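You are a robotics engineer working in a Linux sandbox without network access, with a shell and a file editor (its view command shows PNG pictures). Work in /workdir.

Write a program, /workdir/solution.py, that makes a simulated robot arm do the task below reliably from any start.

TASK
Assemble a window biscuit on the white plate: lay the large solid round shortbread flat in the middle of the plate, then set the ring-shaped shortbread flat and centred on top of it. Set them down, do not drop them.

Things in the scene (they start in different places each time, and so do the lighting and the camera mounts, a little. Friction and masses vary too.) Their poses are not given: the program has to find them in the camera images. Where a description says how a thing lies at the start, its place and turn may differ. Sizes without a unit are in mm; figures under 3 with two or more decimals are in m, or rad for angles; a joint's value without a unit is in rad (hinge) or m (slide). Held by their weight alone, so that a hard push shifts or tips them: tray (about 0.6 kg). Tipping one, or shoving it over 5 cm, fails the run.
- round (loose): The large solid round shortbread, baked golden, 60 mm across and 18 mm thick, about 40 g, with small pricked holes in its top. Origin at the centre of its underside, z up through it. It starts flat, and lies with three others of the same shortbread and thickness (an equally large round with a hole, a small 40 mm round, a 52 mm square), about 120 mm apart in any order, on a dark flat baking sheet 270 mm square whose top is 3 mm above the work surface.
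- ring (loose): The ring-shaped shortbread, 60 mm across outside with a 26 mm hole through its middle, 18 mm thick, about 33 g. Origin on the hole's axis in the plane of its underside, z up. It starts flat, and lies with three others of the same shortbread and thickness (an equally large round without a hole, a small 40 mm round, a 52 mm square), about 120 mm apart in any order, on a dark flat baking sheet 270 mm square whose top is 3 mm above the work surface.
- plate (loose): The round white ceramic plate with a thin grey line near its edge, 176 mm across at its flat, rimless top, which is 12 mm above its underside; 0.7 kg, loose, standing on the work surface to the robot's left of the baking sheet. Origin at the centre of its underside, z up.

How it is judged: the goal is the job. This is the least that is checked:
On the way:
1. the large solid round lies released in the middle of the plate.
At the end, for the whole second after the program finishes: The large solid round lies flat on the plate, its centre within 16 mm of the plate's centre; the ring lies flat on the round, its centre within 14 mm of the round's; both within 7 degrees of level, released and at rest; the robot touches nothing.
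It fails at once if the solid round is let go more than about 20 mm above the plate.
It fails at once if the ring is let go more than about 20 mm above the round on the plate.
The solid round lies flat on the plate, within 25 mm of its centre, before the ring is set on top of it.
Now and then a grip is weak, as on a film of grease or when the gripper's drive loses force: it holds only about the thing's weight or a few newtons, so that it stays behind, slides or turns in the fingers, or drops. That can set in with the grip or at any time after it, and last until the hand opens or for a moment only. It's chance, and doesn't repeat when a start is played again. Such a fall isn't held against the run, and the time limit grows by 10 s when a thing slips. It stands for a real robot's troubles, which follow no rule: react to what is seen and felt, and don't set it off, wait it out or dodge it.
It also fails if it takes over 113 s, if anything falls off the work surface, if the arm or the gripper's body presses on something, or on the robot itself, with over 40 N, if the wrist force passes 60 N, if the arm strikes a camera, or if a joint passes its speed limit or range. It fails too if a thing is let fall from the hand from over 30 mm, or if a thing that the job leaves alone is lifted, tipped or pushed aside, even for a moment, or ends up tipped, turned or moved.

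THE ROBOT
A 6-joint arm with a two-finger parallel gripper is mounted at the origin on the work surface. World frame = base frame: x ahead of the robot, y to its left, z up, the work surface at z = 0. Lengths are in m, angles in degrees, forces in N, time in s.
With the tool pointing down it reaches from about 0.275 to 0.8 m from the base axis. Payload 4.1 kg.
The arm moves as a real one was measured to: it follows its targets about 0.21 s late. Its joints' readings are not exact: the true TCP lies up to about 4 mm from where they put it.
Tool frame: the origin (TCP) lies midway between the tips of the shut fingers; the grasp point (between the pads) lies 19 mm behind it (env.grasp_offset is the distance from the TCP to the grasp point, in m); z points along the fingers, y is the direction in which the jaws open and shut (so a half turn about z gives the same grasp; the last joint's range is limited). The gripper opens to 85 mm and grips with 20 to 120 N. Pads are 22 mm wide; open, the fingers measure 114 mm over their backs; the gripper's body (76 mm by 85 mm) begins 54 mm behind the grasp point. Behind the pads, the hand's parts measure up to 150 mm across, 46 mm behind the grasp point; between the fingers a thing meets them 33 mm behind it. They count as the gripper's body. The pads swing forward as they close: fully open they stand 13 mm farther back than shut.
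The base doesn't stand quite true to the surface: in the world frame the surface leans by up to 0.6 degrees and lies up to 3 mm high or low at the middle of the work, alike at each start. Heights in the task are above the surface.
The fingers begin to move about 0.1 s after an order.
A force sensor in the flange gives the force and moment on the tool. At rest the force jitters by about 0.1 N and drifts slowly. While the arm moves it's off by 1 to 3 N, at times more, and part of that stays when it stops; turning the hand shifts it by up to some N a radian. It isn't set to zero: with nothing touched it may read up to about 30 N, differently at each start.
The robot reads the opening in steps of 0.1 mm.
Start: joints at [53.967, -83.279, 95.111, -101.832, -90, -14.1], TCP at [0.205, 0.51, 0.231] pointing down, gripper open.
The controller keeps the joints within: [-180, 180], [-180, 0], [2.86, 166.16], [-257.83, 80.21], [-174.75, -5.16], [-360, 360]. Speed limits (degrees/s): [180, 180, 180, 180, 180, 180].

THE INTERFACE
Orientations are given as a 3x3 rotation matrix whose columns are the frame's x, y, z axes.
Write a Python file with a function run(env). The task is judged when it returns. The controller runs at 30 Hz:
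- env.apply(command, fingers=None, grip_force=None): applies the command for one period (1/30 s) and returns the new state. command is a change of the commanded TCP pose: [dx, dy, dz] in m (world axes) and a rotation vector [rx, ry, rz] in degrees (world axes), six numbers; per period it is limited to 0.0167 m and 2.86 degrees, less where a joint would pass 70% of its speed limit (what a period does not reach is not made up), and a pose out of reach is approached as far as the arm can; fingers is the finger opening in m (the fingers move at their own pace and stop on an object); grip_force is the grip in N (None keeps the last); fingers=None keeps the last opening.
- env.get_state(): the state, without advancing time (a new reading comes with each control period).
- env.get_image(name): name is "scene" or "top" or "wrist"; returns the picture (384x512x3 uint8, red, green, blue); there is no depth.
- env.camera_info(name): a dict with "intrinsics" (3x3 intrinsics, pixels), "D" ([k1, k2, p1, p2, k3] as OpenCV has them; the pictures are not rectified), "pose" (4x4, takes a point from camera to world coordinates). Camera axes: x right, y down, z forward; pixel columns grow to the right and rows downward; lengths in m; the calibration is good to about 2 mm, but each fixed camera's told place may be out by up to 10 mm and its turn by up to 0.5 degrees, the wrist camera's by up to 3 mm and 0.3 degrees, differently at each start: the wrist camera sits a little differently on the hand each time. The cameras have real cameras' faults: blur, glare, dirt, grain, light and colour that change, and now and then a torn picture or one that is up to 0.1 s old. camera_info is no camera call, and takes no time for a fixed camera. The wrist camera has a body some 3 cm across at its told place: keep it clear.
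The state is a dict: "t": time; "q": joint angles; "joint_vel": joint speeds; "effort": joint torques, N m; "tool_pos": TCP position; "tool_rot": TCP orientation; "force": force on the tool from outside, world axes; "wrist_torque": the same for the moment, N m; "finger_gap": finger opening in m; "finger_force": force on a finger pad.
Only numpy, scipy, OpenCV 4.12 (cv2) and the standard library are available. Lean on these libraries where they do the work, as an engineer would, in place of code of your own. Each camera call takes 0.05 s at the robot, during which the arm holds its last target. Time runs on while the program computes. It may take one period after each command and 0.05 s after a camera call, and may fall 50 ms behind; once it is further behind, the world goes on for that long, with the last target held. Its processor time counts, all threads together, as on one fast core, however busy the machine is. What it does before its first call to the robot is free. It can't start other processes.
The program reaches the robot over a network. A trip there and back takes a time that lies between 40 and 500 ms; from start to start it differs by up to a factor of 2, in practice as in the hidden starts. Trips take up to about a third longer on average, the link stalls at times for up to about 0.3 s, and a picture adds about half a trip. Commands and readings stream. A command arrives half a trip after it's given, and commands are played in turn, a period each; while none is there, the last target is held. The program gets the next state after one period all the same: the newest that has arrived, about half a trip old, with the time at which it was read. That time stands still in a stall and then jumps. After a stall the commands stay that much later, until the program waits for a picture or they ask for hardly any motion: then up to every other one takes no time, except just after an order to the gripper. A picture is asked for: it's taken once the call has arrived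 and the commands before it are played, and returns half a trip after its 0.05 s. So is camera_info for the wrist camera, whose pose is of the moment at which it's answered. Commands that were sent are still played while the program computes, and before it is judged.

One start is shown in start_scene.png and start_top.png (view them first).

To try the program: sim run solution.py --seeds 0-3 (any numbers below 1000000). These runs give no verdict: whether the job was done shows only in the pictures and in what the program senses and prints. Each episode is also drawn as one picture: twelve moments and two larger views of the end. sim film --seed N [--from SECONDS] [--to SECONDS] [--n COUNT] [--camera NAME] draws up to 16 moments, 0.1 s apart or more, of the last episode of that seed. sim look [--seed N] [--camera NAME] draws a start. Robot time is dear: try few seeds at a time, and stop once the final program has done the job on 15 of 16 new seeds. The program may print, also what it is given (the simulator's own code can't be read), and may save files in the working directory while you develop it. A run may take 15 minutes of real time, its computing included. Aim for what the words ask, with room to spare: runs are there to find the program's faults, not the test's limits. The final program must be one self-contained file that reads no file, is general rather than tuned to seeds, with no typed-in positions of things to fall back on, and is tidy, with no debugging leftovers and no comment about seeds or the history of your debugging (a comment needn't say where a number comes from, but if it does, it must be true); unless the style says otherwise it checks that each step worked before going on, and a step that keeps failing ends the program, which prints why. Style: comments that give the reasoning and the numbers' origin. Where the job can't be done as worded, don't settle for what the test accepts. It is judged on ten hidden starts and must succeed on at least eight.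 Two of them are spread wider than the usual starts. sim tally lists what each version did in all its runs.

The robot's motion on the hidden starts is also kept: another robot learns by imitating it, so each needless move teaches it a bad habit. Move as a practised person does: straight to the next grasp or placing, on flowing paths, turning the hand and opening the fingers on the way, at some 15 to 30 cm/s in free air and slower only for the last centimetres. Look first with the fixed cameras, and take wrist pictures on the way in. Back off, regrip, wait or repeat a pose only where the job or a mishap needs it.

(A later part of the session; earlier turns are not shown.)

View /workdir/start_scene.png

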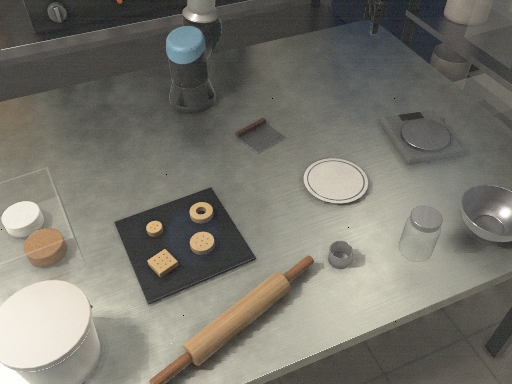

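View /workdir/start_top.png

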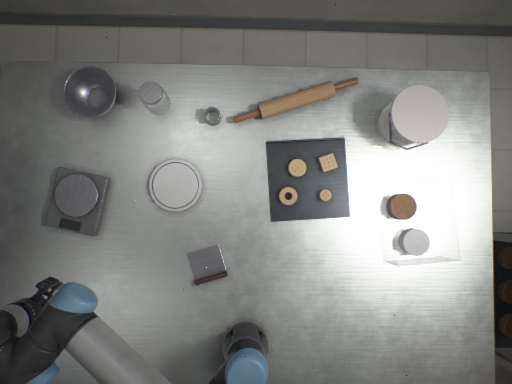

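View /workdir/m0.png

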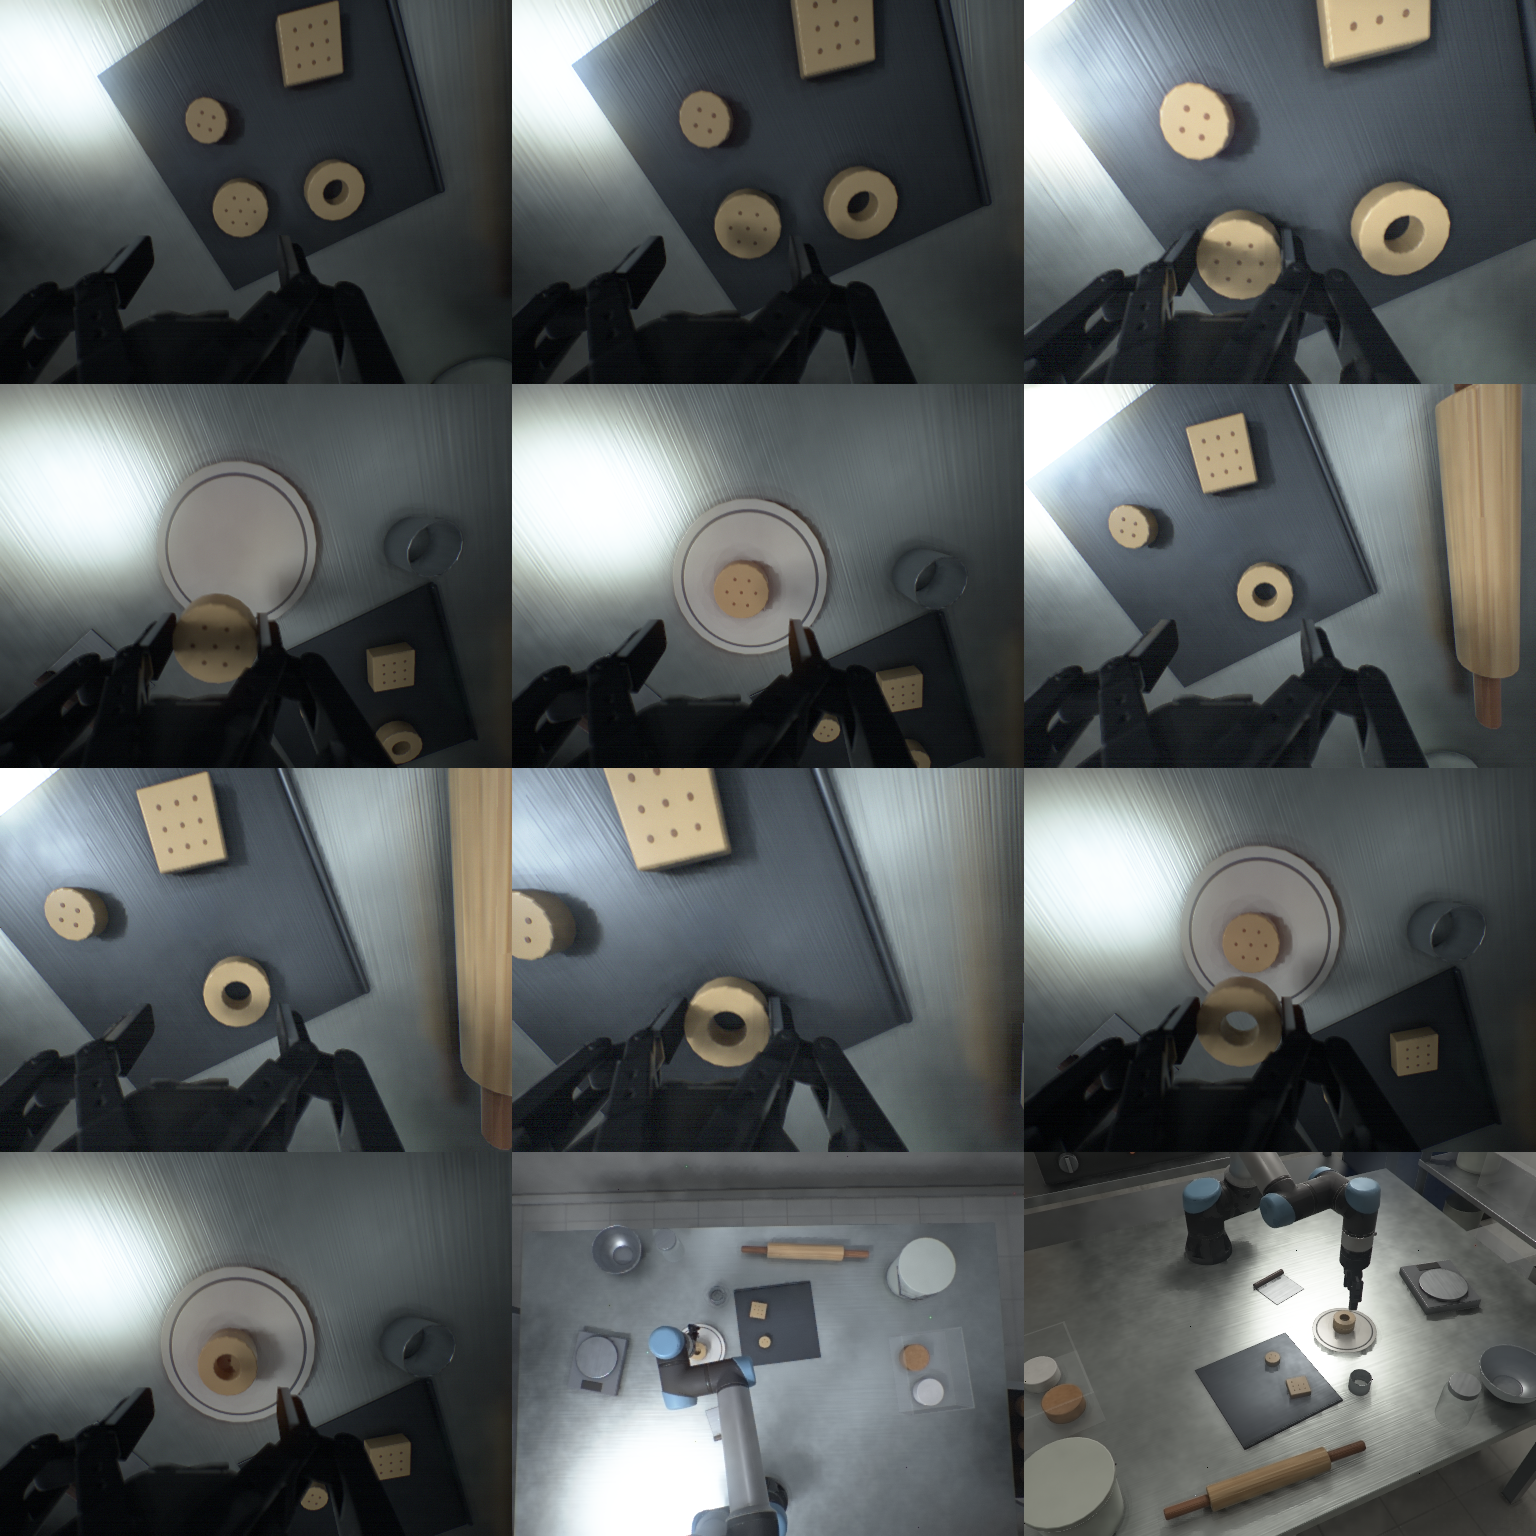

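```bash
cd /workdir; cat > t2.py <<'E'
import pickle,glob,numpy as np,cv2
log,pics=pickle.load(open(sorted(glob.glob('data/q_*'))[-1],'rb'))
w={p[1]:p[2] for p in pics if p[0]=='wrist'}
L=[('roundlook',240,208),('roundlook',335,190),('roundlow',236,224),('roundgrasp',215,255),('roundplook',215,255),('roundcheck',230,206),('ringplook',215,250),('ringcheck',228,212)]
o=[]
for t,x,y in L:
    c=w[t][y-55:y+55,x-55:x+55,::-1].astype(np.float32); c=np.clip(c*230/np.percentile(c,99),0,255).astype(np.uint8)
    o.append(cv2.resize(c,None,fx=4,fy=4,interpolation=cv2.INTER_CUBIC))
cv2.imwrite('m0.png',np.vstack([np.hstack(o[:4]),np.hstack(o[4:])]))
E
python3 t2.py
```

View /workdir/m0.png

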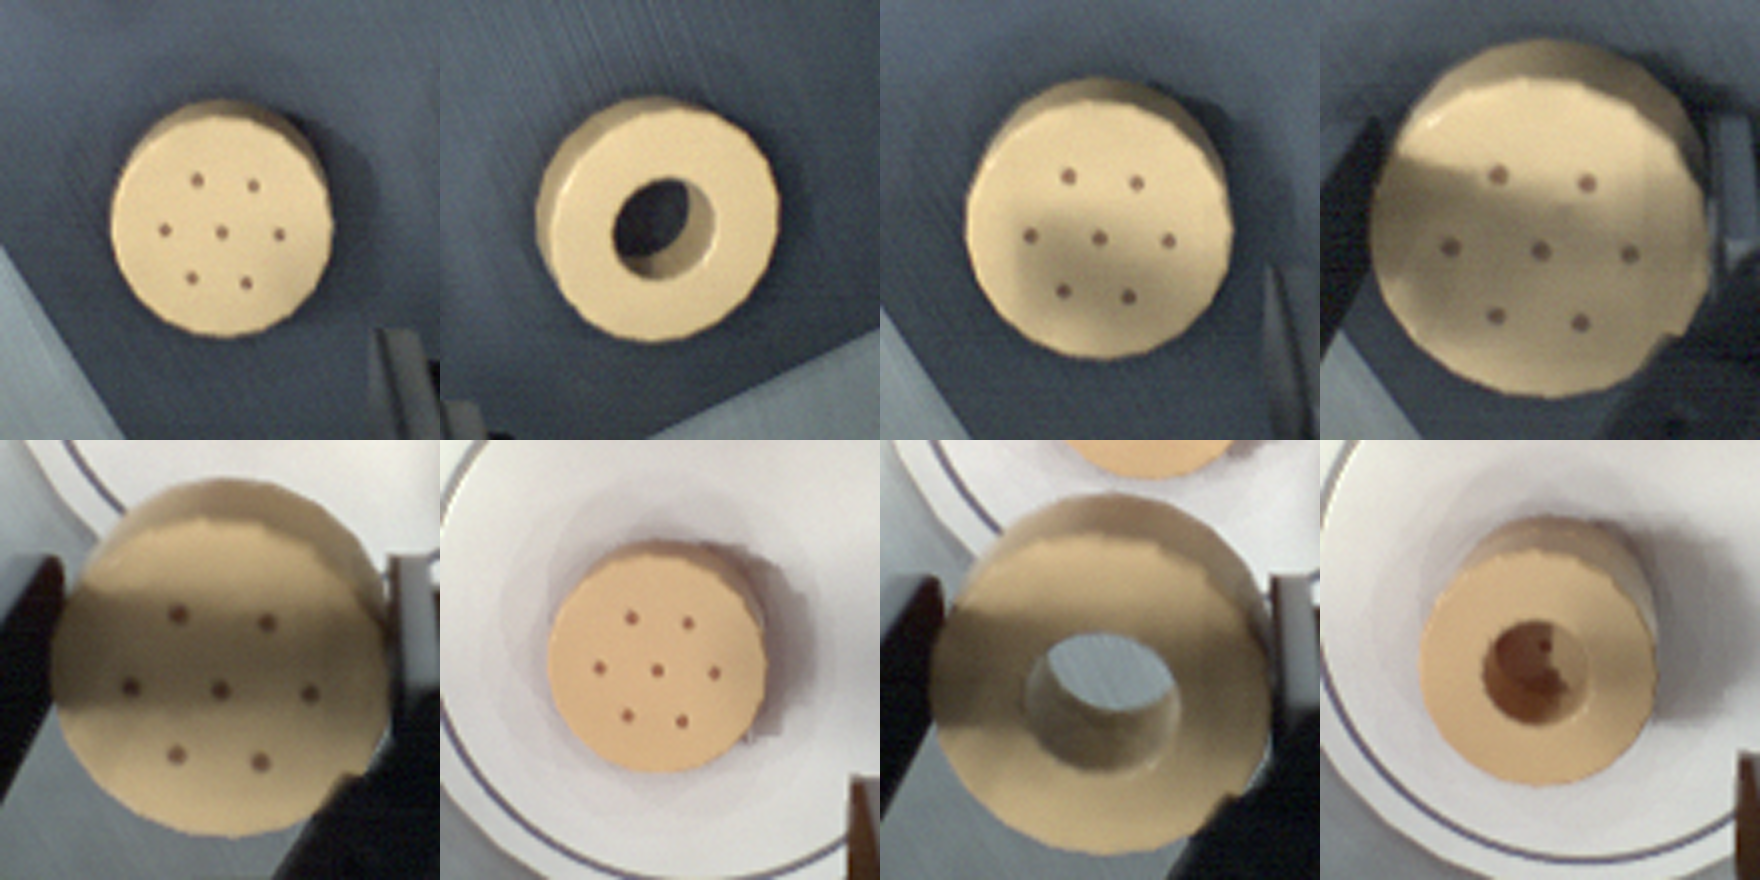

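```bash
cd /workdir; cat > part_vision.py <<'E'
"""Assemble a window biscuit: the solid round on the plate, then the ring on the round.

The fixed cameras say roughly where things are; a wrist picture on the way in to each grasp
and each placing says where exactly. Each biscuit is lowered until it is felt to touch.
Lengths are in m, angles in degrees, forces in N.
"""
from dataclasses import dataclass

import cv2
import numpy as np
from scipy import ndimage
from scipy.optimize import least_squares
from scipy.spatial.transform import Rotation

# Sizes given in the task.
RADIUS, HOLE_RADIUS, THICKNESS = 0.030, 0.013, 0.018
TRAY_TOP, PLATE_TOP, PLATE_RADIUS = 0.003, 0.012, 0.088
# Measured in wrist pictures, with the sizes above as the scale.
LINE_RADIUS = 0.077      # the plate's grey line
BEVEL = 0.0015           # the biscuits' edges are broken by about this much

# The part of the surface that is searched: ahead of the robot and within its reach.
SEARCH_AREA = (np.array([0.2, -0.55]), np.array([0.85, 0.55]))

UP = np.array([0.0, 0.0, 1.0])
ANGLES = np.linspace(0, 2 * np.pi, 60, endpoint=False)
CIRCLE = np.stack([np.cos(ANGLES), np.sin(ANGLES), 0 * ANGLES], axis=1)


def apart(a, b):
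    """Horizontal distance between two points."""
    return float(np.hypot(a[0] - b[0], a[1] - b[1]))


def around(point, reach):
    """The square area that reaches so far to each side of a point."""
    return point[:2] - reach, point[:2] + reach


# ---------------------------------------------------------------------------- seeing

class View:
    """One picture with its calibration; `image` holds red, green, blue and goldenness."""

    def __init__(self, picture, info, pose):
        self.matrix = np.asarray(info["intrinsics"], float)
        self.distortion = np.asarray(info["D"], float)
        self.pose = np.asarray(pose, float)
        self.eye = self.pose[:3, 3]
        # Most of any view is grey steel, so the median tint is the colour of the light.
        rgb = picture.astype(np.float32)
        sample = rgb[::4, ::4].reshape(-1, 3)
        level = sample.mean(axis=1)
        usable = (level >= np.median(level[level < 235])) & (level < 235)
        rgb /= np.median(sample[usable] / level[usable, None], axis=0)
        # Yellow over brightness is alike in light and shade: about 0.3 on shortbread, 0 on
        # steel, tray and plate. The offset keeps the grain of dark parts from counting.
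        soft = cv2.GaussianBlur(rgb, (0, 0), 0.7)
        yellow = soft @ np.float32([0.6, 0.4, -1.0])
        gold = yellow / (soft @ np.float32([1 / 3] * 3) + 0.4 * np.median(level[usable]))
        self.image = np.dstack([rgb, gold]).astype(np.float32)

    def project(self, points):
        """Pixels of world points (OpenCV's lens model; cv2.projectPoints is slow for maps)."""
        local = (points - self.eye) @ self.pose[:3, :3]
        x, y = (local[..., i] / np.maximum(local[..., 2], 1e-3) for i in (0, 1))
        k1, k2, p1, p2, k3 = self.distortion
        r2 = x * x + y * y
        scale = 1 + r2 * (k1 + r2 * (k2 + r2 * k3))
        u = x * scale + 2 * p1 * x * y + p2 * (r2 + 2 * x * x)
        v = y * scale + 2 * p2 * x * y + p1 * (r2 + 2 * y * y)
        return np.stack([u, v], axis=-1) * np.diag(self.matrix)[:2] + self.matrix[:2, 2]

    def sample(self, pixels):
        return cv2.remap(self.image, pixels.astype(np.float32), None, cv2.INTER_CUBIC)

    def plan(self, area, height, step):
        """The picture as a map of a level plane, and the world point of each map cell."""
        x, y = np.meshgrid(*(np.arange(area[0][i], area[1][i], step) for i in (0, 1)))
        points = np.dstack([x, y, np.full_like(x, height)])
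        return self.sample(self.project(points)), points

    def pixel_size(self, point):
        return np.linalg.norm(point - self.eye) / self.matrix[0, 0]


STEP = 0.25  # pixels between the samples taken across an edge


def slope(profiles, pixels):
    """Outward rate of change of profiles across an edge, smoothed over so many pixels."""
    return ndimage.gaussian_filter1d(profiles, pixels / STEP, axis=1, order=1) / STEP


def gold_edge(profiles):
    return -slope(profiles[..., 3], 0.8)


def colour_edge(profiles):
    return np.linalg.norm(slope(profiles[..., :3], 0.5), axis=2)


def dark_line(profiles):
    return ndimage.gaussian_filter1d(profiles[..., :3].mean(axis=2), 0.9 / STEP, axis=1, order=2)


def fit_circles(view, model, guess, prior, sigma, feature, reach):
    """Move a model of circles onto the picture's edges.

    model(parameters) gives points on the circles and their tangents. The strongest `feature`
    is sought within `reach` pixels to each side of every point, and a robust fit ignores the
    points that are hidden. Returns the parameters and each point's miss in pixels.
    """
    points, tangents = model(guess)
    pixels = view.project(points)
    along = view.project(points + 1e-4 * tangents) - pixels
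    # Cameras look down, so this turn of an anticlockwise tangent points outward.
    normals = along[:, ::-1] * [-1, 1] / (np.linalg.norm(along, axis=1, keepdims=True) + 1e-12)
    offsets = np.arange(-reach - 3, reach + 3, STEP)
    strength = feature(view.sample(pixels[:, None] + offsets[:, None] * normals[:, None]))
    is_peak = strength > np.maximum(np.roll(strength, 1, axis=1), np.roll(strength, -1, axis=1))
    strength = np.where(is_peak & (np.abs(offsets) <= reach), strength, 0)
    best = strength.max(axis=1)
    seen = best > 0.12 * np.percentile(best, 75)
    edges = pixels + offsets[strength.argmax(axis=1), None] * normals

    def misses(parameters):
        return np.sum((view.project(model(parameters)[0]) - edges) * normals, axis=1)

    # The prior is only a weak pull; it settles what the outline leaves open.
    def residuals(parameters):
        return np.r_[misses(parameters)[seen], (parameters - prior) / sigma]

    def loss(squares):
        rho = np.stack([np.log1p(squares), 1 / (1 + squares), -1 / (1 + squares) ** 2])
        rho[:, -len(prior):] = squares[-len(prior):], np.ones(len(prior)), np.zeros(len(prior))
        return rho

    fitted = least_squares(residuals, guess, loss=loss, f_scale=0.25 * reach, x_scale="jac",
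                           xtol=1e-4, ftol=1e-3, max_nfev=15).x
    return fitted, np.where(seen, np.abs(misses(fitted)), np.inf)


TANGENTS = np.cross(UP, CIRCLE)


def find_plate(view, area):
    """Centre of the plate's top, or None. Its grey line shows in any light; its white doesn't."""
    step = 0.0025
    plan, points = view.plan(area, PLATE_TOP, step)
    shade = cv2.GaussianBlur(np.log(np.maximum(plan[..., :3].mean(axis=2), 0) + 10), (0, 0), 0.7)
    lines = cv2.morphologyEx(shade, cv2.MORPH_BLACKHAT, np.ones((5, 5), np.uint8))
    # Capped, so that a whole faint circle outvotes part of a strong one; plain inside.
    r = np.hypot(*np.mgrid[-35:36, -35:36]) * step
    on_line, inside = np.exp(-0.5 * ((r - LINE_RADIUS) / step) ** 2), (r > 0.05) & (r < 0.068)
    votes = cv2.filter2D(np.minimum(lines, 0.08), -1, on_line / on_line.sum() - inside / inside.sum())
    centre = prior = points[np.unravel_index(votes.argmax(), votes.shape)]
    for reach in (max(2.0, 0.005 / view.pixel_size(centre)), 1.5):
        centre, miss = fit_circles(view, lambda p: (p + LINE_RADIUS * CIRCLE, TANGENTS), centre,
                                   prior, np.array([1, 1, 0.004]), dark_line, reach)
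    return centre if np.mean(miss < 0.5) > 0.55 and votes.max() > 0.015 else None


@dataclass
class Biscuit:
    centre: np.ndarray   # the middle of its body
    axis: np.ndarray
    match: float         # share of its outline that fits a 60 mm circle
    hole: float          # contrast between its middle and the rest of its top

    @property
    def name(self):
        return "ring" if self.hole > 0.14 else "round"


def fit_biscuit(view, guess, height_sigma, tilt_sigma=0.01, depth=THICKNESS):
    """Fit a 60 mm biscuit near `guess`; its golden side wall reaches `depth` below its top."""
    def turn(parameters):
        return cv2.Rodrigues(np.array([parameters[3], parameters[4], 0.0]))[0].T

    def rims(top, bottom):
        shape = np.vstack([(RADIUS * CIRCLE + (THICKNESS / 2 - BEVEL) * UP)[top],
                           (RADIUS * CIRCLE + (THICKNESS / 2 - depth + BEVEL) * UP)[bottom]])
        tangents = np.vstack([TANGENTS[top], TANGENTS[bottom]])
        return lambda p: (p[:3] + shape @ turn(p), tangents @ turn(p))

    def facing(parameters):
        return CIRCLE @ turn(parameters) @ (view.eye - parameters[:3]) > RADIUS

    fitted = prior = np.r_[guess, 0.0, 0.0]
    sigma = np.array([1, 1, height_sigma, tilt_sigma, tilt_sigma])
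    pixel = view.pixel_size(guess)
    # Colour tells the outline from shadows but is blurred: use it to get close ...
    for reach in (0.010, 0.005):
        near = facing(fitted)
        fitted, _ = fit_circles(view, rims(~near, near), fitted, prior, sigma, gold_edge,
                                max(2.0, reach / pixel))
    # ... and then take the sharp edge that lies there.
    for reach in (2.0, 1.5):
        near = facing(fitted)
        fitted, miss = fit_circles(view, rims(~near, near), fitted, prior, sigma, colour_edge, reach)

    rotation = turn(fitted)
    top = fitted[:3] + THICKNESS / 2 * rotation[2]
    inner, outer = view.sample(view.project(
        top + np.array([HOLE_RADIUS - 0.0045, HOLE_RADIUS + 0.006])[:, None, None] * (CIRCLE @ rotation)))
    hole = np.median(np.abs(inner - outer)[:, :3].max(axis=1) / np.maximum(outer[:, 0], 1))
    return Biscuit(fitted[:3], rotation[2], float(np.mean(miss * pixel < 0.0013)), float(hole))


def find_biscuits(view, area, height, height_sigma, most=7, **fit):
    """The 60 mm biscuits in an area, best first; the square and the small round don't fit."""
    step = 0.0025
    plan, points = view.plan(area, height, step)
    r = np.hypot(*np.mgrid[-17:18, -17:18]) * step
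    body, rim = (r > HOLE_RADIUS) & (r < RADIUS), (r > RADIUS + 0.002) & (r < RADIUS + 0.012)
    votes = cv2.filter2D(plan[..., 3], -1, body / body.sum() - rim / rim.sum())
    peaks = (votes == ndimage.maximum_filter(votes, 13)) & (votes > 0.05)
    guesses = points[peaks][np.argsort(-votes[peaks])[:most]]
    fits = [fit_biscuit(view, guess, height_sigma, **fit) for guess in guesses]
    return sorted((b for b in fits if b.match > MATCH), key=lambda b: -b.match)
MATCH=0.0
E
cat > t3.py <<'E'
from part_vision import *
import pickle,glob,time
np.set_printoptions(precision=4,suppress=True,linewidth=200)
log,pics=pickle.load(open(sorted(glob.glob('data/q_*'))[-1],'rb'))
def show(bs): return ' | '.join('%s %s m%.2f h%.2f'%(b.name,(b.centre*1000).round(1),b.match,b.hole) for b in bs)
for n,tag,im,ci,s,_ in pics:
    t=time.process_time(); v=View(im,ci,ci['pose']); t1=time.process_time()
    area=SEARCH_AREA if n!='wrist' else around(s['tool_pos'],.15)
    pl=find_plate(v,area); t2=time.process_time()
    bs=find_biscuits(v,area,.021 if 'check' in tag or 'plook' in tag else .012,.01 if n=='wrist' else .002)
    print(n,tag,'plate',pl,'%.3f %.3f %.3f'%(t1-t,t2-t1,time.process_time()-t2)); print('    ',show(bs))
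    if 'plook' in tag or 'grasp' in tag:
        for ts in (.01,.3):
          b=fit_biscuit(v,s['tool_pos']+.007*UP,.01,ts); print('   held',b.centre-s['tool_pos'],b.axis,b.match,b.hole)
    if pl is not None and n=='wrist':
        rs=np.arange(.07,.095,.0002); P=v.sample(v.project(pl+rs[None,:,None]*CIRCLE[:,None]))[...,:3].mean(2)
        g=np.abs(np.gradient(P,axis=1))[:,70:]; print('   outer',np.median(rs[70:][g.argmax(1)]))
ci=pics[0][3]; cs=pics[1][3]
for cam,c in (('top',ci),('scene',cs)):
  for s in range(30):
    v=View(cv2.imread(f'looks/{cam}_{s}.png')[...,::-1],c,c['pose'])
    print(cam,s,find_plate(v,SEARCH_AREA),' '.join('%s m%.2f h%.2f'%(b.name,b.match,b.hole) for b in find_biscuits(v,SEARCH_AREA,.012,.002)))
E
python3 t3.py
```

```text
top start plate [0.5037 0.2273 0.0089] 0.014 0.050 0.184
     round [520.2 -86.9  11.8] m0.92 h0.01 | ring [ 619.7 -106.1   11.9] m0.92 h0.69 | round [ 444.7 -509.8   12. ] m0.37 h0.02 | round [ 477.8 -501.5   11.9] m0.33 h0.02 | round [632.1  23.8  11.9] m0.27 h0.02 | round [847.8 -41.9  12. ] m0.27 h0.05 | ring [529.   -5.9  12. ] m0.18 h0.78
scene start plate [0.5153 0.2135 0.0084] 0.015 0.043 0.214
     round [ 535.5 -101.7   11.9] m0.95 h0.02 | ring [ 634.6 -121.6   12. ] m0.92 h0.64 | round [847.8 -47.6  12.1] m0.40 h0.06 | ring [ 850.9 -345.3   12.1] m0.40 h0.20 | round [648.7  11.   11.9] m0.37 h0.03 | round [ 436.4 -511.6   12. ] m0.33 h0.02 | ring [549.5 -12.5  11.9] m0.33 h0.34
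wrist start plate None 0.010 0.015 0.005
     
wrist roundlook plate None 0.009 0.019 0.136
     ring [ 624.1 -122.5    9.7] m0.97 h0.71 | round [ 523.6 -103.2    8.8] m0.95 h0.02 | ring [528.6 -14.4 -17.2] m0.68 h0.25 | round [668.5   2.4  18.6] m0.53 h0.11 | round [643.5  10.5  -6. ] m0.30 h0.02
wrist roundlow plate None 0.008 0.015 0.147
     round [ 522.3 -100.8    9.4] m1.00 h0.08 | ring [ 622.8 -119.9   10.3] m0.98 h0.47 | round [522.1  -6.8 -29.8] m0.85 h0.03 | ring [668.2  -4.1  15.8] m0.57 h0.79 | round [638.8   8.6  -3.2] m0.47 h0.03
wrist roundgrasp plate None 0.008 0.016 0.119
     ring [ 622.6 -119.6   11.4] m1.00 h0.39 | round [513.  -96.8  11.2] m0.98 h0.08 | ring [518.4   2.7  -7.4] m0.85 h0.23 | round [642.2  11.6   2.8] m0.38 h0.00
   held [-0.0072 -0.0102  0.0067] [0.0025 0.0012 1.    ] 0.9666666666666667 0.08300750702619553
   held [-0.0083 -0.0111  0.0012] [0.287  0.2997 0.9098] 0.8666666666666667 0.08341674506664276
wrist roundplook plate [0.5045 0.2162 0.0081] 0.009 0.019 0.095
     round [639.3  52.   23. ] m0.70 h0.09 | round [443.9 130.6  37.1] m0.63 h0.10 | round [454.8 158.1  16.2] m0.60 h0.11
   held [-0.0067 -0.0097  0.0073] [0.0022 0.001  1.    ] 0.9333333333333333 0.16783519089221954
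   held [-0.0072 -0.0091  0.0033] [0.212  0.1992 0.9568] 0.9333333333333333 0.2667301893234253
   outer 0.08800000000000052
wrist roundcheck plate [0.5045 0.2132 0.0103] 0.010 0.018 0.061
     round [495.5 214.4  16.6] m0.97 h0.02 | ring [548.8 118.2  17.2] m0.65 h0.48
   outer 0.08790000000000052
wrist ringlook plate None 0.009 0.019 0.124
     ring [ 623.3 -122.3   10.5] m0.97 h0.73 | round [637.4  43.3  -7.8] m0.68 h0.06 | ring [519.3 -18.8  -3. ] m0.37 h0.89 | round [635.   10.1  -2.1] m0.33 h0.02
wrist ringlow plate None 0.009 0.018 0.127
     ring [ 622.8 -119.6   10.9] m1.00 h0.70 | ring [523.7 -13.3  -0. ] m0.67 h0.74 | round [638.   45.   -8.1] m0.55 h0.03 | round [633.   16.7  -7.2] m0.50 h0.02
wrist ringgrasp plate None 0.011 0.018 0.137
     ring [ 612.6 -115.    12. ] m0.97 h0.58 | round [532.5 -24.5  11.4] m0.63 h0.10 | round [632.6  16.3  -4.2] m0.53 h0.03 | round [504.4   4.2  -9.5] m0.45 h0.02
   held [-0.0066 -0.0092  0.0073] [0.0029 0.0022 1.    ] 0.9666666666666667 0.5769289135932922
   held [-0.0069 -0.0096  0.0063] [0.0339 0.0237 0.9991] 0.9833333333333333 0.5877398252487183
wrist ringplook plate [0.5037 0.2159 0.0081] 0.009 0.017 0.147
     round [495.  217.4  14.4] m0.95 h0.01 | ring [437.4 170.3  19.3] m0.73 h0.16 | ring [460.8 166.6  12.9] m0.70 h0.29 | round [432.7 104.5   6.5] m0.67 h0.07 | ring [639.8  41.   17.7] m0.53 h0.28
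   held [-0.0061 -0.0087  0.008 ] [0.0015 0.0018 1.    ] 0.95 0.4037390351295471
   held [-0.0067 -0.0093  0.0065] [0.0321 0.0361 0.9988] 0.9666666666666667 0.36993348598480225
   outer 0.08800000000000052
wrist ringcheck plate [0.5045 0.2132 0.0103] 0.010 0.016 0.041
     ring [490.7 208.1  23.2] m0.82 h0.50
   outer 0.08800000000000052
top end plate None 0.009 0.037 0.203
     round [ 445.  -510.4   12. ] m0.43 h0.02 | ring [494.4 231.7  12.1] m0.40 h0.45 | round [ 477.7 -499.7   12. ] m0.38 h0.02 | ring [524.1  -7.   12. ] m0.32 h0.74 | round [847.2 -41.1  12. ] m0.25 h0.07 | round [ 831.  -247.1   12. ] m0.25 h0.05 | round [634.1  23.6  11.9] m0.20 h0.02
scene end plate [0.5151 0.2135 0.0082] 0.011 0.038 0.207
     ring [ 853.3 -316.4   12.1] m0.48 h0.25 | round [ 832.2 -255.9   11.9] m0.48 h0.08 | round [652.   9.  12.] m0.45 h0.02 | round [847.5 -47.6  12.1] m0.43 h0.05 | ring [ 850.4 -348.5   12. ] m0.43 h0.15 | round [560.9   2.4  12.1] m0.37 h0.09 | round [ 435.6 -512.2   12. ] m0.32 h0.02
top 0 [0.6313 0.3206 0.0141] ring m1.00 h0.78 round m0.97 h0.01 round m0.43 h0.02 round m0.38 h0.01 round m0.33 h0.02 round m0.27 h0.02 round m0.22 h0.02
top 1 [0.5036 0.2272 0.009 ] round m0.93 h0.01 ring m0.92 h0.69 round m0.43 h0.02 round m0.38 h0.02 round m0.30 h0.05 round m0.22 h0.02 ring m0.18 h0.65
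top 2 [0.4801 0.313  0.0115] round m0.92 h0.02 ring m0.88 h0.77 round m0.38 h0.10 round m0.35 h0.06 ring m0.27 h1.29 round m0.22 h0.05 round m0.17 h0.03
top 3 [0.4279 0.2284 0.0089] round m0.87 h0.01 ring m0.85 h0.74 ring m0.35 h1.18 round m0.35 h0.02 round m0.32 h0.02 round m0.20 h0.02
top 4 None round m1.00 h0.01 ring m0.93 h0.68 round m0.28 h0.01 round m0.27 h0.02 ring m0.25 h0.29 round m0.22 h0.02 round m0.20 h0.02
top 5 [0.5642 0.2807 0.0121] round m1.00 h0.01 ring m1.00 h0.75 round m0.38 h0.02 ring m0.33 h0.14 round m0.33 h0.01 round m0.12 h0.01 ring m0.10 h1.34
top 6 [0.3475 0.281  0.0104] round m1.00 h0.03 ring m1.00 h0.77 round m0.47 h0.03 ring m0.43 h0.23 round m0.28 h0.05 round m0.25 h0.04 ring m0.25 h0.89
top 7 [0.4498 0.266  0.0111] round m1.00 h0.01 ring m0.95 h0.74 round m0.37 h0.02 round m0.32 h0.08 round m0.32 h0.02 ring m0.27 h0.64 round m0.22 h0.02
top 8 [0.5099 0.225  0.0125] round m0.78 h0.01 ring m0.68 h0.65 round m0.33 h0.02 ring m0.28 h0.44 round m0.25 h0.01 round m0.23 h0.02
top 9 [0.5232 0.3359 0.0089] ring m1.00 h0.76 round m0.87 h0.03 round m0.45 h0.12 round m0.35 h0.05 round m0.35 h0.05 round m0.35 h0.05 ring m0.18 h0.74
top 10 None ring m0.80 h0.68 round m0.78 h0.01 round m0.42 h0.09 round m0.27 h0.02 ring m0.23 h0.15 round m0.22 h0.02 ring m0.17 h0.98
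top 11 None ring m1.00 h0.63 round m0.82 h0.01 round m0.37 h0.02 round m0.28 h0.03 round m0.27 h0.03 round m0.18 h0.02 ring m0.12 h0.21
top 12 [0.6879 0.219  0.0119] ring m0.98 h0.77 round m0.87 h0.01 ring m0.32 h0.27 round m0.30 h0.07 round m0.25 h0.02 ring m0.23 h0.81 round m0.18 h0.02
top 13 [0.5447 0.2305 0.0091] round m0.98 h0.02 ring m0.87 h0.70 round m0.37 h0.03 round m0.32 h0.05 ring m0.25 h0.42 round m0.18 h0.02
top 14 [0.4838 0.1199 0.0108] ring m1.00 h0.66 round m0.52 h0.01 round m0.33 h0.02 ring m0.30 h0.28 round m0.28 h0.12 round m0.23 h0.02 round m0.22 h0.02
top 15 [0.5867 0.3342 0.0088] ring m0.62 h0.65 round m0.42 h0.02 ring m0.38 h0.29 round m0.32 h0.04 round m0.28 h0.02 round m0.27 h0.10 round m0.17 h0.02
top 16 [0.4035 0.2526 0.0087] round m1.00 h0.02 ring m1.00 h0.69 round m0.42 h0.03 round m0.33 h0.07 round m0.28 h0.05 ring m0.22 h0.93 round m0.18 h0.02
top 17 [0.557  0.2513 0.0119] round m1.00 h0.01 ring m1.00 h0.79 round m0.37 h0.02 round m0.32 h0.02 round m0.23 h0.02 ring m0.20 h0.88
top 18 [0.6993 0.2439 0.0091] ring m1.00 h0.74 round m0.88 h0.01 round m0.38 h0.01 round m0.25 h0.01 round m0.22 h0.01 ring m0.18 h0.58
top 19 [0.4719 0.2819 0.0092] ring m0.58 h0.64 round m0.57 h0.01 round m0.38 h0.12 round m0.37 h0.07 round m0.32 h0.11 round m0.18 h0.01 round m0.17 h0.02
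top 20 [0.6348 0.2165 0.0122] ring m0.95 h0.81 round m0.65 h0.01 round m0.35 h0.06 round m0.35 h0.02 round m0.33 h0.03 ring m0.27 h0.65 round m0.22 h0.03
top 21 [0.4596 0.2747 0.0145] ring m0.92 h0.69 round m0.72 h0.01 round m0.33 h0.04 round m0.30 h0.01 round m0.28 h0.01 round m0.22 h0.01 ring m0.15 h1.12
top 22 [0.5008 0.3221 0.013 ] ring m0.98 h0.77 round m0.95 h0.01 ring m0.40 h0.19 round m0.33 h0.02 round m0.32 h0.02 round m0.20 h0.02 ring m0.17 h1.08
top 23 [0.5083 0.2363 0.0089] ring m0.60 h0.54 round m0.50 h0.02 round m0.35 h0.02 round m0.30 h0.02 round m0.28 h0.09 round m0.25 h0.01 round m0.25 h0.12
top 24 [0.4599 0.243  0.0108] round m1.00 h0.01 ring m1.00 h0.82 round m0.52 h0.06 round m0.37 h0.07 round m0.37 h0.13 ring m0.23 h1.35 round m0.22 h0.02
top 25 None round m0.63 h0.02 ring m0.57 h0.64 round m0.33 h0.03 round m0.32 h0.04 round m0.27 h0.02 ring m0.25 h0.17 round m0.22 h0.02
top 26 [0.6732 0.2818 0.01  ] round m0.83 h0.01 ring m0.83 h0.72 ring m0.37 h0.18 round m0.32 h0.02 round m0.30 h0.01 ring m0.22 h1.07 round m0.18 h0.02
top 27 [0.473  0.2061 0.0088] ring m0.98 h0.77 round m0.68 h0.01 round m0.35 h0.01 ring m0.33 h0.66 round m0.22 h0.02 round m0.13 h0.02
top 28 None round m1.00 h0.01 ring m0.87 h0.78 round m0.47 h0.01 round m0.35 h0.02 ring m0.22 h0.57 round m0.20 h0.02 round m0.17 h0.02
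top 29 [0.4796 0.2272 0.0112] round m1.00 h0.01 ring m1.00 h0.77 round m0.35 h0.02 ring m0.30 h0.19 ring m0.25 h0.83 round m0.23 h0.02 round m0.20 h0.01
scene 0 [0.6325 0.3005 0.0097] round m0.93 h0.03 ring m0.82 h0.63 round m0.60 h0.04 ring m0.53 h0.38 round m0.50 h0.12 ring m0.40 h0.88 round m0.32 h0.04
scene 1 [0.5153 0.2135 0.0084] round m0.95 h0.02 ring m0.93 h0.64 ring m0.50 h0.28 round m0.40 h0.06 round m0.40 h0.02 ring m0.40 h0.17 round m0.38 h0.02
scene 2 [0.4644 0.3222 0.0131] ring m0.95 h0.61 round m0.95 h0.01 round m0.40 h0.04 round m0.35 h0.07 round m0.33 h0.01 ring m0.32 h0.31 round m0.23 h0.01
scene 3 [0.3946 0.2625 0.0105] ring m0.98 h0.65 round m0.88 h0.01 round m0.52 h0.10 round m0.38 h0.04 ring m0.37 h0.35 round m0.33 h0.03 round m0.23 h0.02
scene 4 None ring m0.80 h0.65 round m0.67 h0.01 round m0.43 h0.02 round m0.37 h0.07 ring m0.33 h0.18 round m0.32 h0.02
scene 5 [0.5601 0.2677 0.0094] ring m0.87 h0.68 round m0.72 h0.03 round m0.42 h0.04 round m0.42 h0.10 round m0.42 h0.07 round m0.37 h0.03 ring m0.37 h1.70
scene 6 [0.3574 0.2543 0.01  ] round m0.80 h0.03 ring m0.70 h0.65 round m0.52 h0.06 round m0.42 h0.02 round m0.42 h0.06 round m0.40 h0.07 round m0.27 h0.03
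scene 7 [0.4301 0.2977 0.0152] round m0.98 h0.01 ring m0.92 h0.60 round m0.43 h0.06 round m0.42 h0.08 round m0.37 h0.02 round m0.30 h0.02 ring m0.25 h0.89
scene 8 None ring m0.82 h0.66 round m0.58 h0.01 round m0.37 h0.03 round m0.33 h0.02 round m0.30 h0.02 round m0.27 h0.07 ring m0.10 h1.18
scene 9 [0.5364 0.3155 0.0091] ring m0.97 h0.66 round m0.93 h0.01 ring m0.47 h1.38 round m0.45 h0.08 round m0.40 h0.07 round m0.32 h0.02 round m0.30 h0.02
scene 10 [0.3708 0.2141 0.0141] round m0.85 h0.01 ring m0.85 h0.64 round m0.48 h0.08 ring m0.47 h0.75 round m0.45 h0.02 round m0.40 h0.07 round m0.28 h0.02
scene 11 [0.4391 0.3012 0.0111] round m0.92 h0.01 ring m0.88 h0.67 round m0.42 h0.07 round m0.40 h0.02 ring m0.38 h0.18 ring m0.35 h1.22 round m0.33 h0.01
scene 12 [0.7019 0.2033 0.0089] ring m0.92 h0.64 round m0.85 h0.01 round m0.37 h0.02 round m0.28 h0.02 round m0.28 h0.09 round m0.25 h0.01 ring m0.20 h0.33
scene 13 None ring m0.70 h0.66 round m0.55 h0.01 ring m0.52 h0.85 round m0.40 h0.02 round m0.37 h0.02 round m0.32 h0.06 round m0.23 h0.02
scene 14 [0.4475 0.1078 0.0097] ring m0.95 h0.38 ring m0.93 h0.38 round m0.92 h0.02 round m0.58 h0.05 round m0.47 h0.03 ring m0.37 h0.73 round m0.32 h0.03
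scene 15 [0.5725 0.3358 0.0086] ring m0.92 h0.61 round m0.78 h0.01 ring m0.43 h0.25 ring m0.43 h0.22 round m0.33 h0.02 ring m0.25 h0.42 round m0.18 h0.02
scene 16 [0.415  0.2674 0.0098] round m1.00 h0.01 ring m0.98 h0.56 round m0.32 h0.02 round m0.28 h0.01 round m0.28 h0.03 ring m0.10 h0.58
scene 17 None ring m0.95 h0.60 round m0.72 h0.01 ring m0.40 h0.15 round m0.35 h0.05 ring m0.32 h0.32 round m0.25 h0.02 round m0.23 h0.02
scene 18 [0.6875 0.2659 0.0096] round m0.75 h0.02 round m0.45 h0.10 ring m0.43 h0.22 ring m0.42 h0.35 round m0.37 h0.04 round m0.35 h0.03 round m0.33 h0.02
scene 19 None round m0.90 h0.01 ring m0.87 h0.63 round m0.48 h0.03 round m0.38 h0.11 round m0.33 h0.04 round m0.28 h0.01 ring m0.23 h0.92
scene 20 [0.6045 0.1892 0.0091] ring m0.75 h0.65 round m0.63 h0.01 round m0.58 h0.09 round m0.52 h0.12 round m0.35 h0.07 ring m0.23 h1.01 round m0.23 h0.02
scene 21 [0.4519 0.2406 0.0108] ring m0.65 h0.54 round m0.62 h0.01 round m0.45 h0.10 round m0.42 h0.01 round m0.35 h0.04 round m0.32 h0.02 ring m0.23 h0.62
scene 22 [0.5198 0.3347 0.0093] ring m0.68 h0.56 round m0.67 h0.01 round m0.38 h0.06 round m0.37 h0.09 ring m0.33 h0.43 round m0.32 h0.02 round m0.27 h0.02
scene 23 None ring m0.98 h0.42 round m0.93 h0.01 round m0.42 h0.02 round m0.42 h0.03 ring m0.38 h0.43 round m0.38 h0.02 round m0.27 h0.01
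scene 24 [0.4657 0.2537 0.0088] ring m0.98 h0.64 round m0.95 h0.01 round m0.48 h0.06 round m0.45 h0.02 ring m0.43 h0.17 round m0.30 h0.01 ring m0.22 h1.60
scene 25 [0.568  0.1624 0.0091] ring m0.87 h0.43 round m0.87 h0.01 round m0.43 h0.03 round m0.40 h0.02 round m0.37 h0.04 round m0.25 h0.03 ring m0.20 h0.34
scene 26 [0.6698 0.3078 0.0086] ring m0.68 h0.74 round m0.65 h0.02 round m0.57 h0.14 ring m0.53 h0.21 round m0.40 h0.02 round m0.38 h0.03 round m0.27 h0.02
scene 27 None round m0.97 h0.00 ring m0.93 h0.25 ring m0.90 h0.25 round m0.35 h0.02 round m0.32 h0.01 round m0.25 h0.01 ring m0.13 h0.21
scene 28 [0.5956 0.3285 0.0091] round m0.95 h0.01 ring m0.93 h0.39 round m0.37 h0.02 round m0.35 h0.03 round m0.30 h0.02 ring m0.22 h0.32 round m0.18 h0.01
scene 29 None ring m0.63 h0.51 round m0.57 h0.01 round m0.40 h0.02 round m0.37 h0.02 round m0.33 h0.04 round m0.33 h0.02 ring m0.28 h0.38
```

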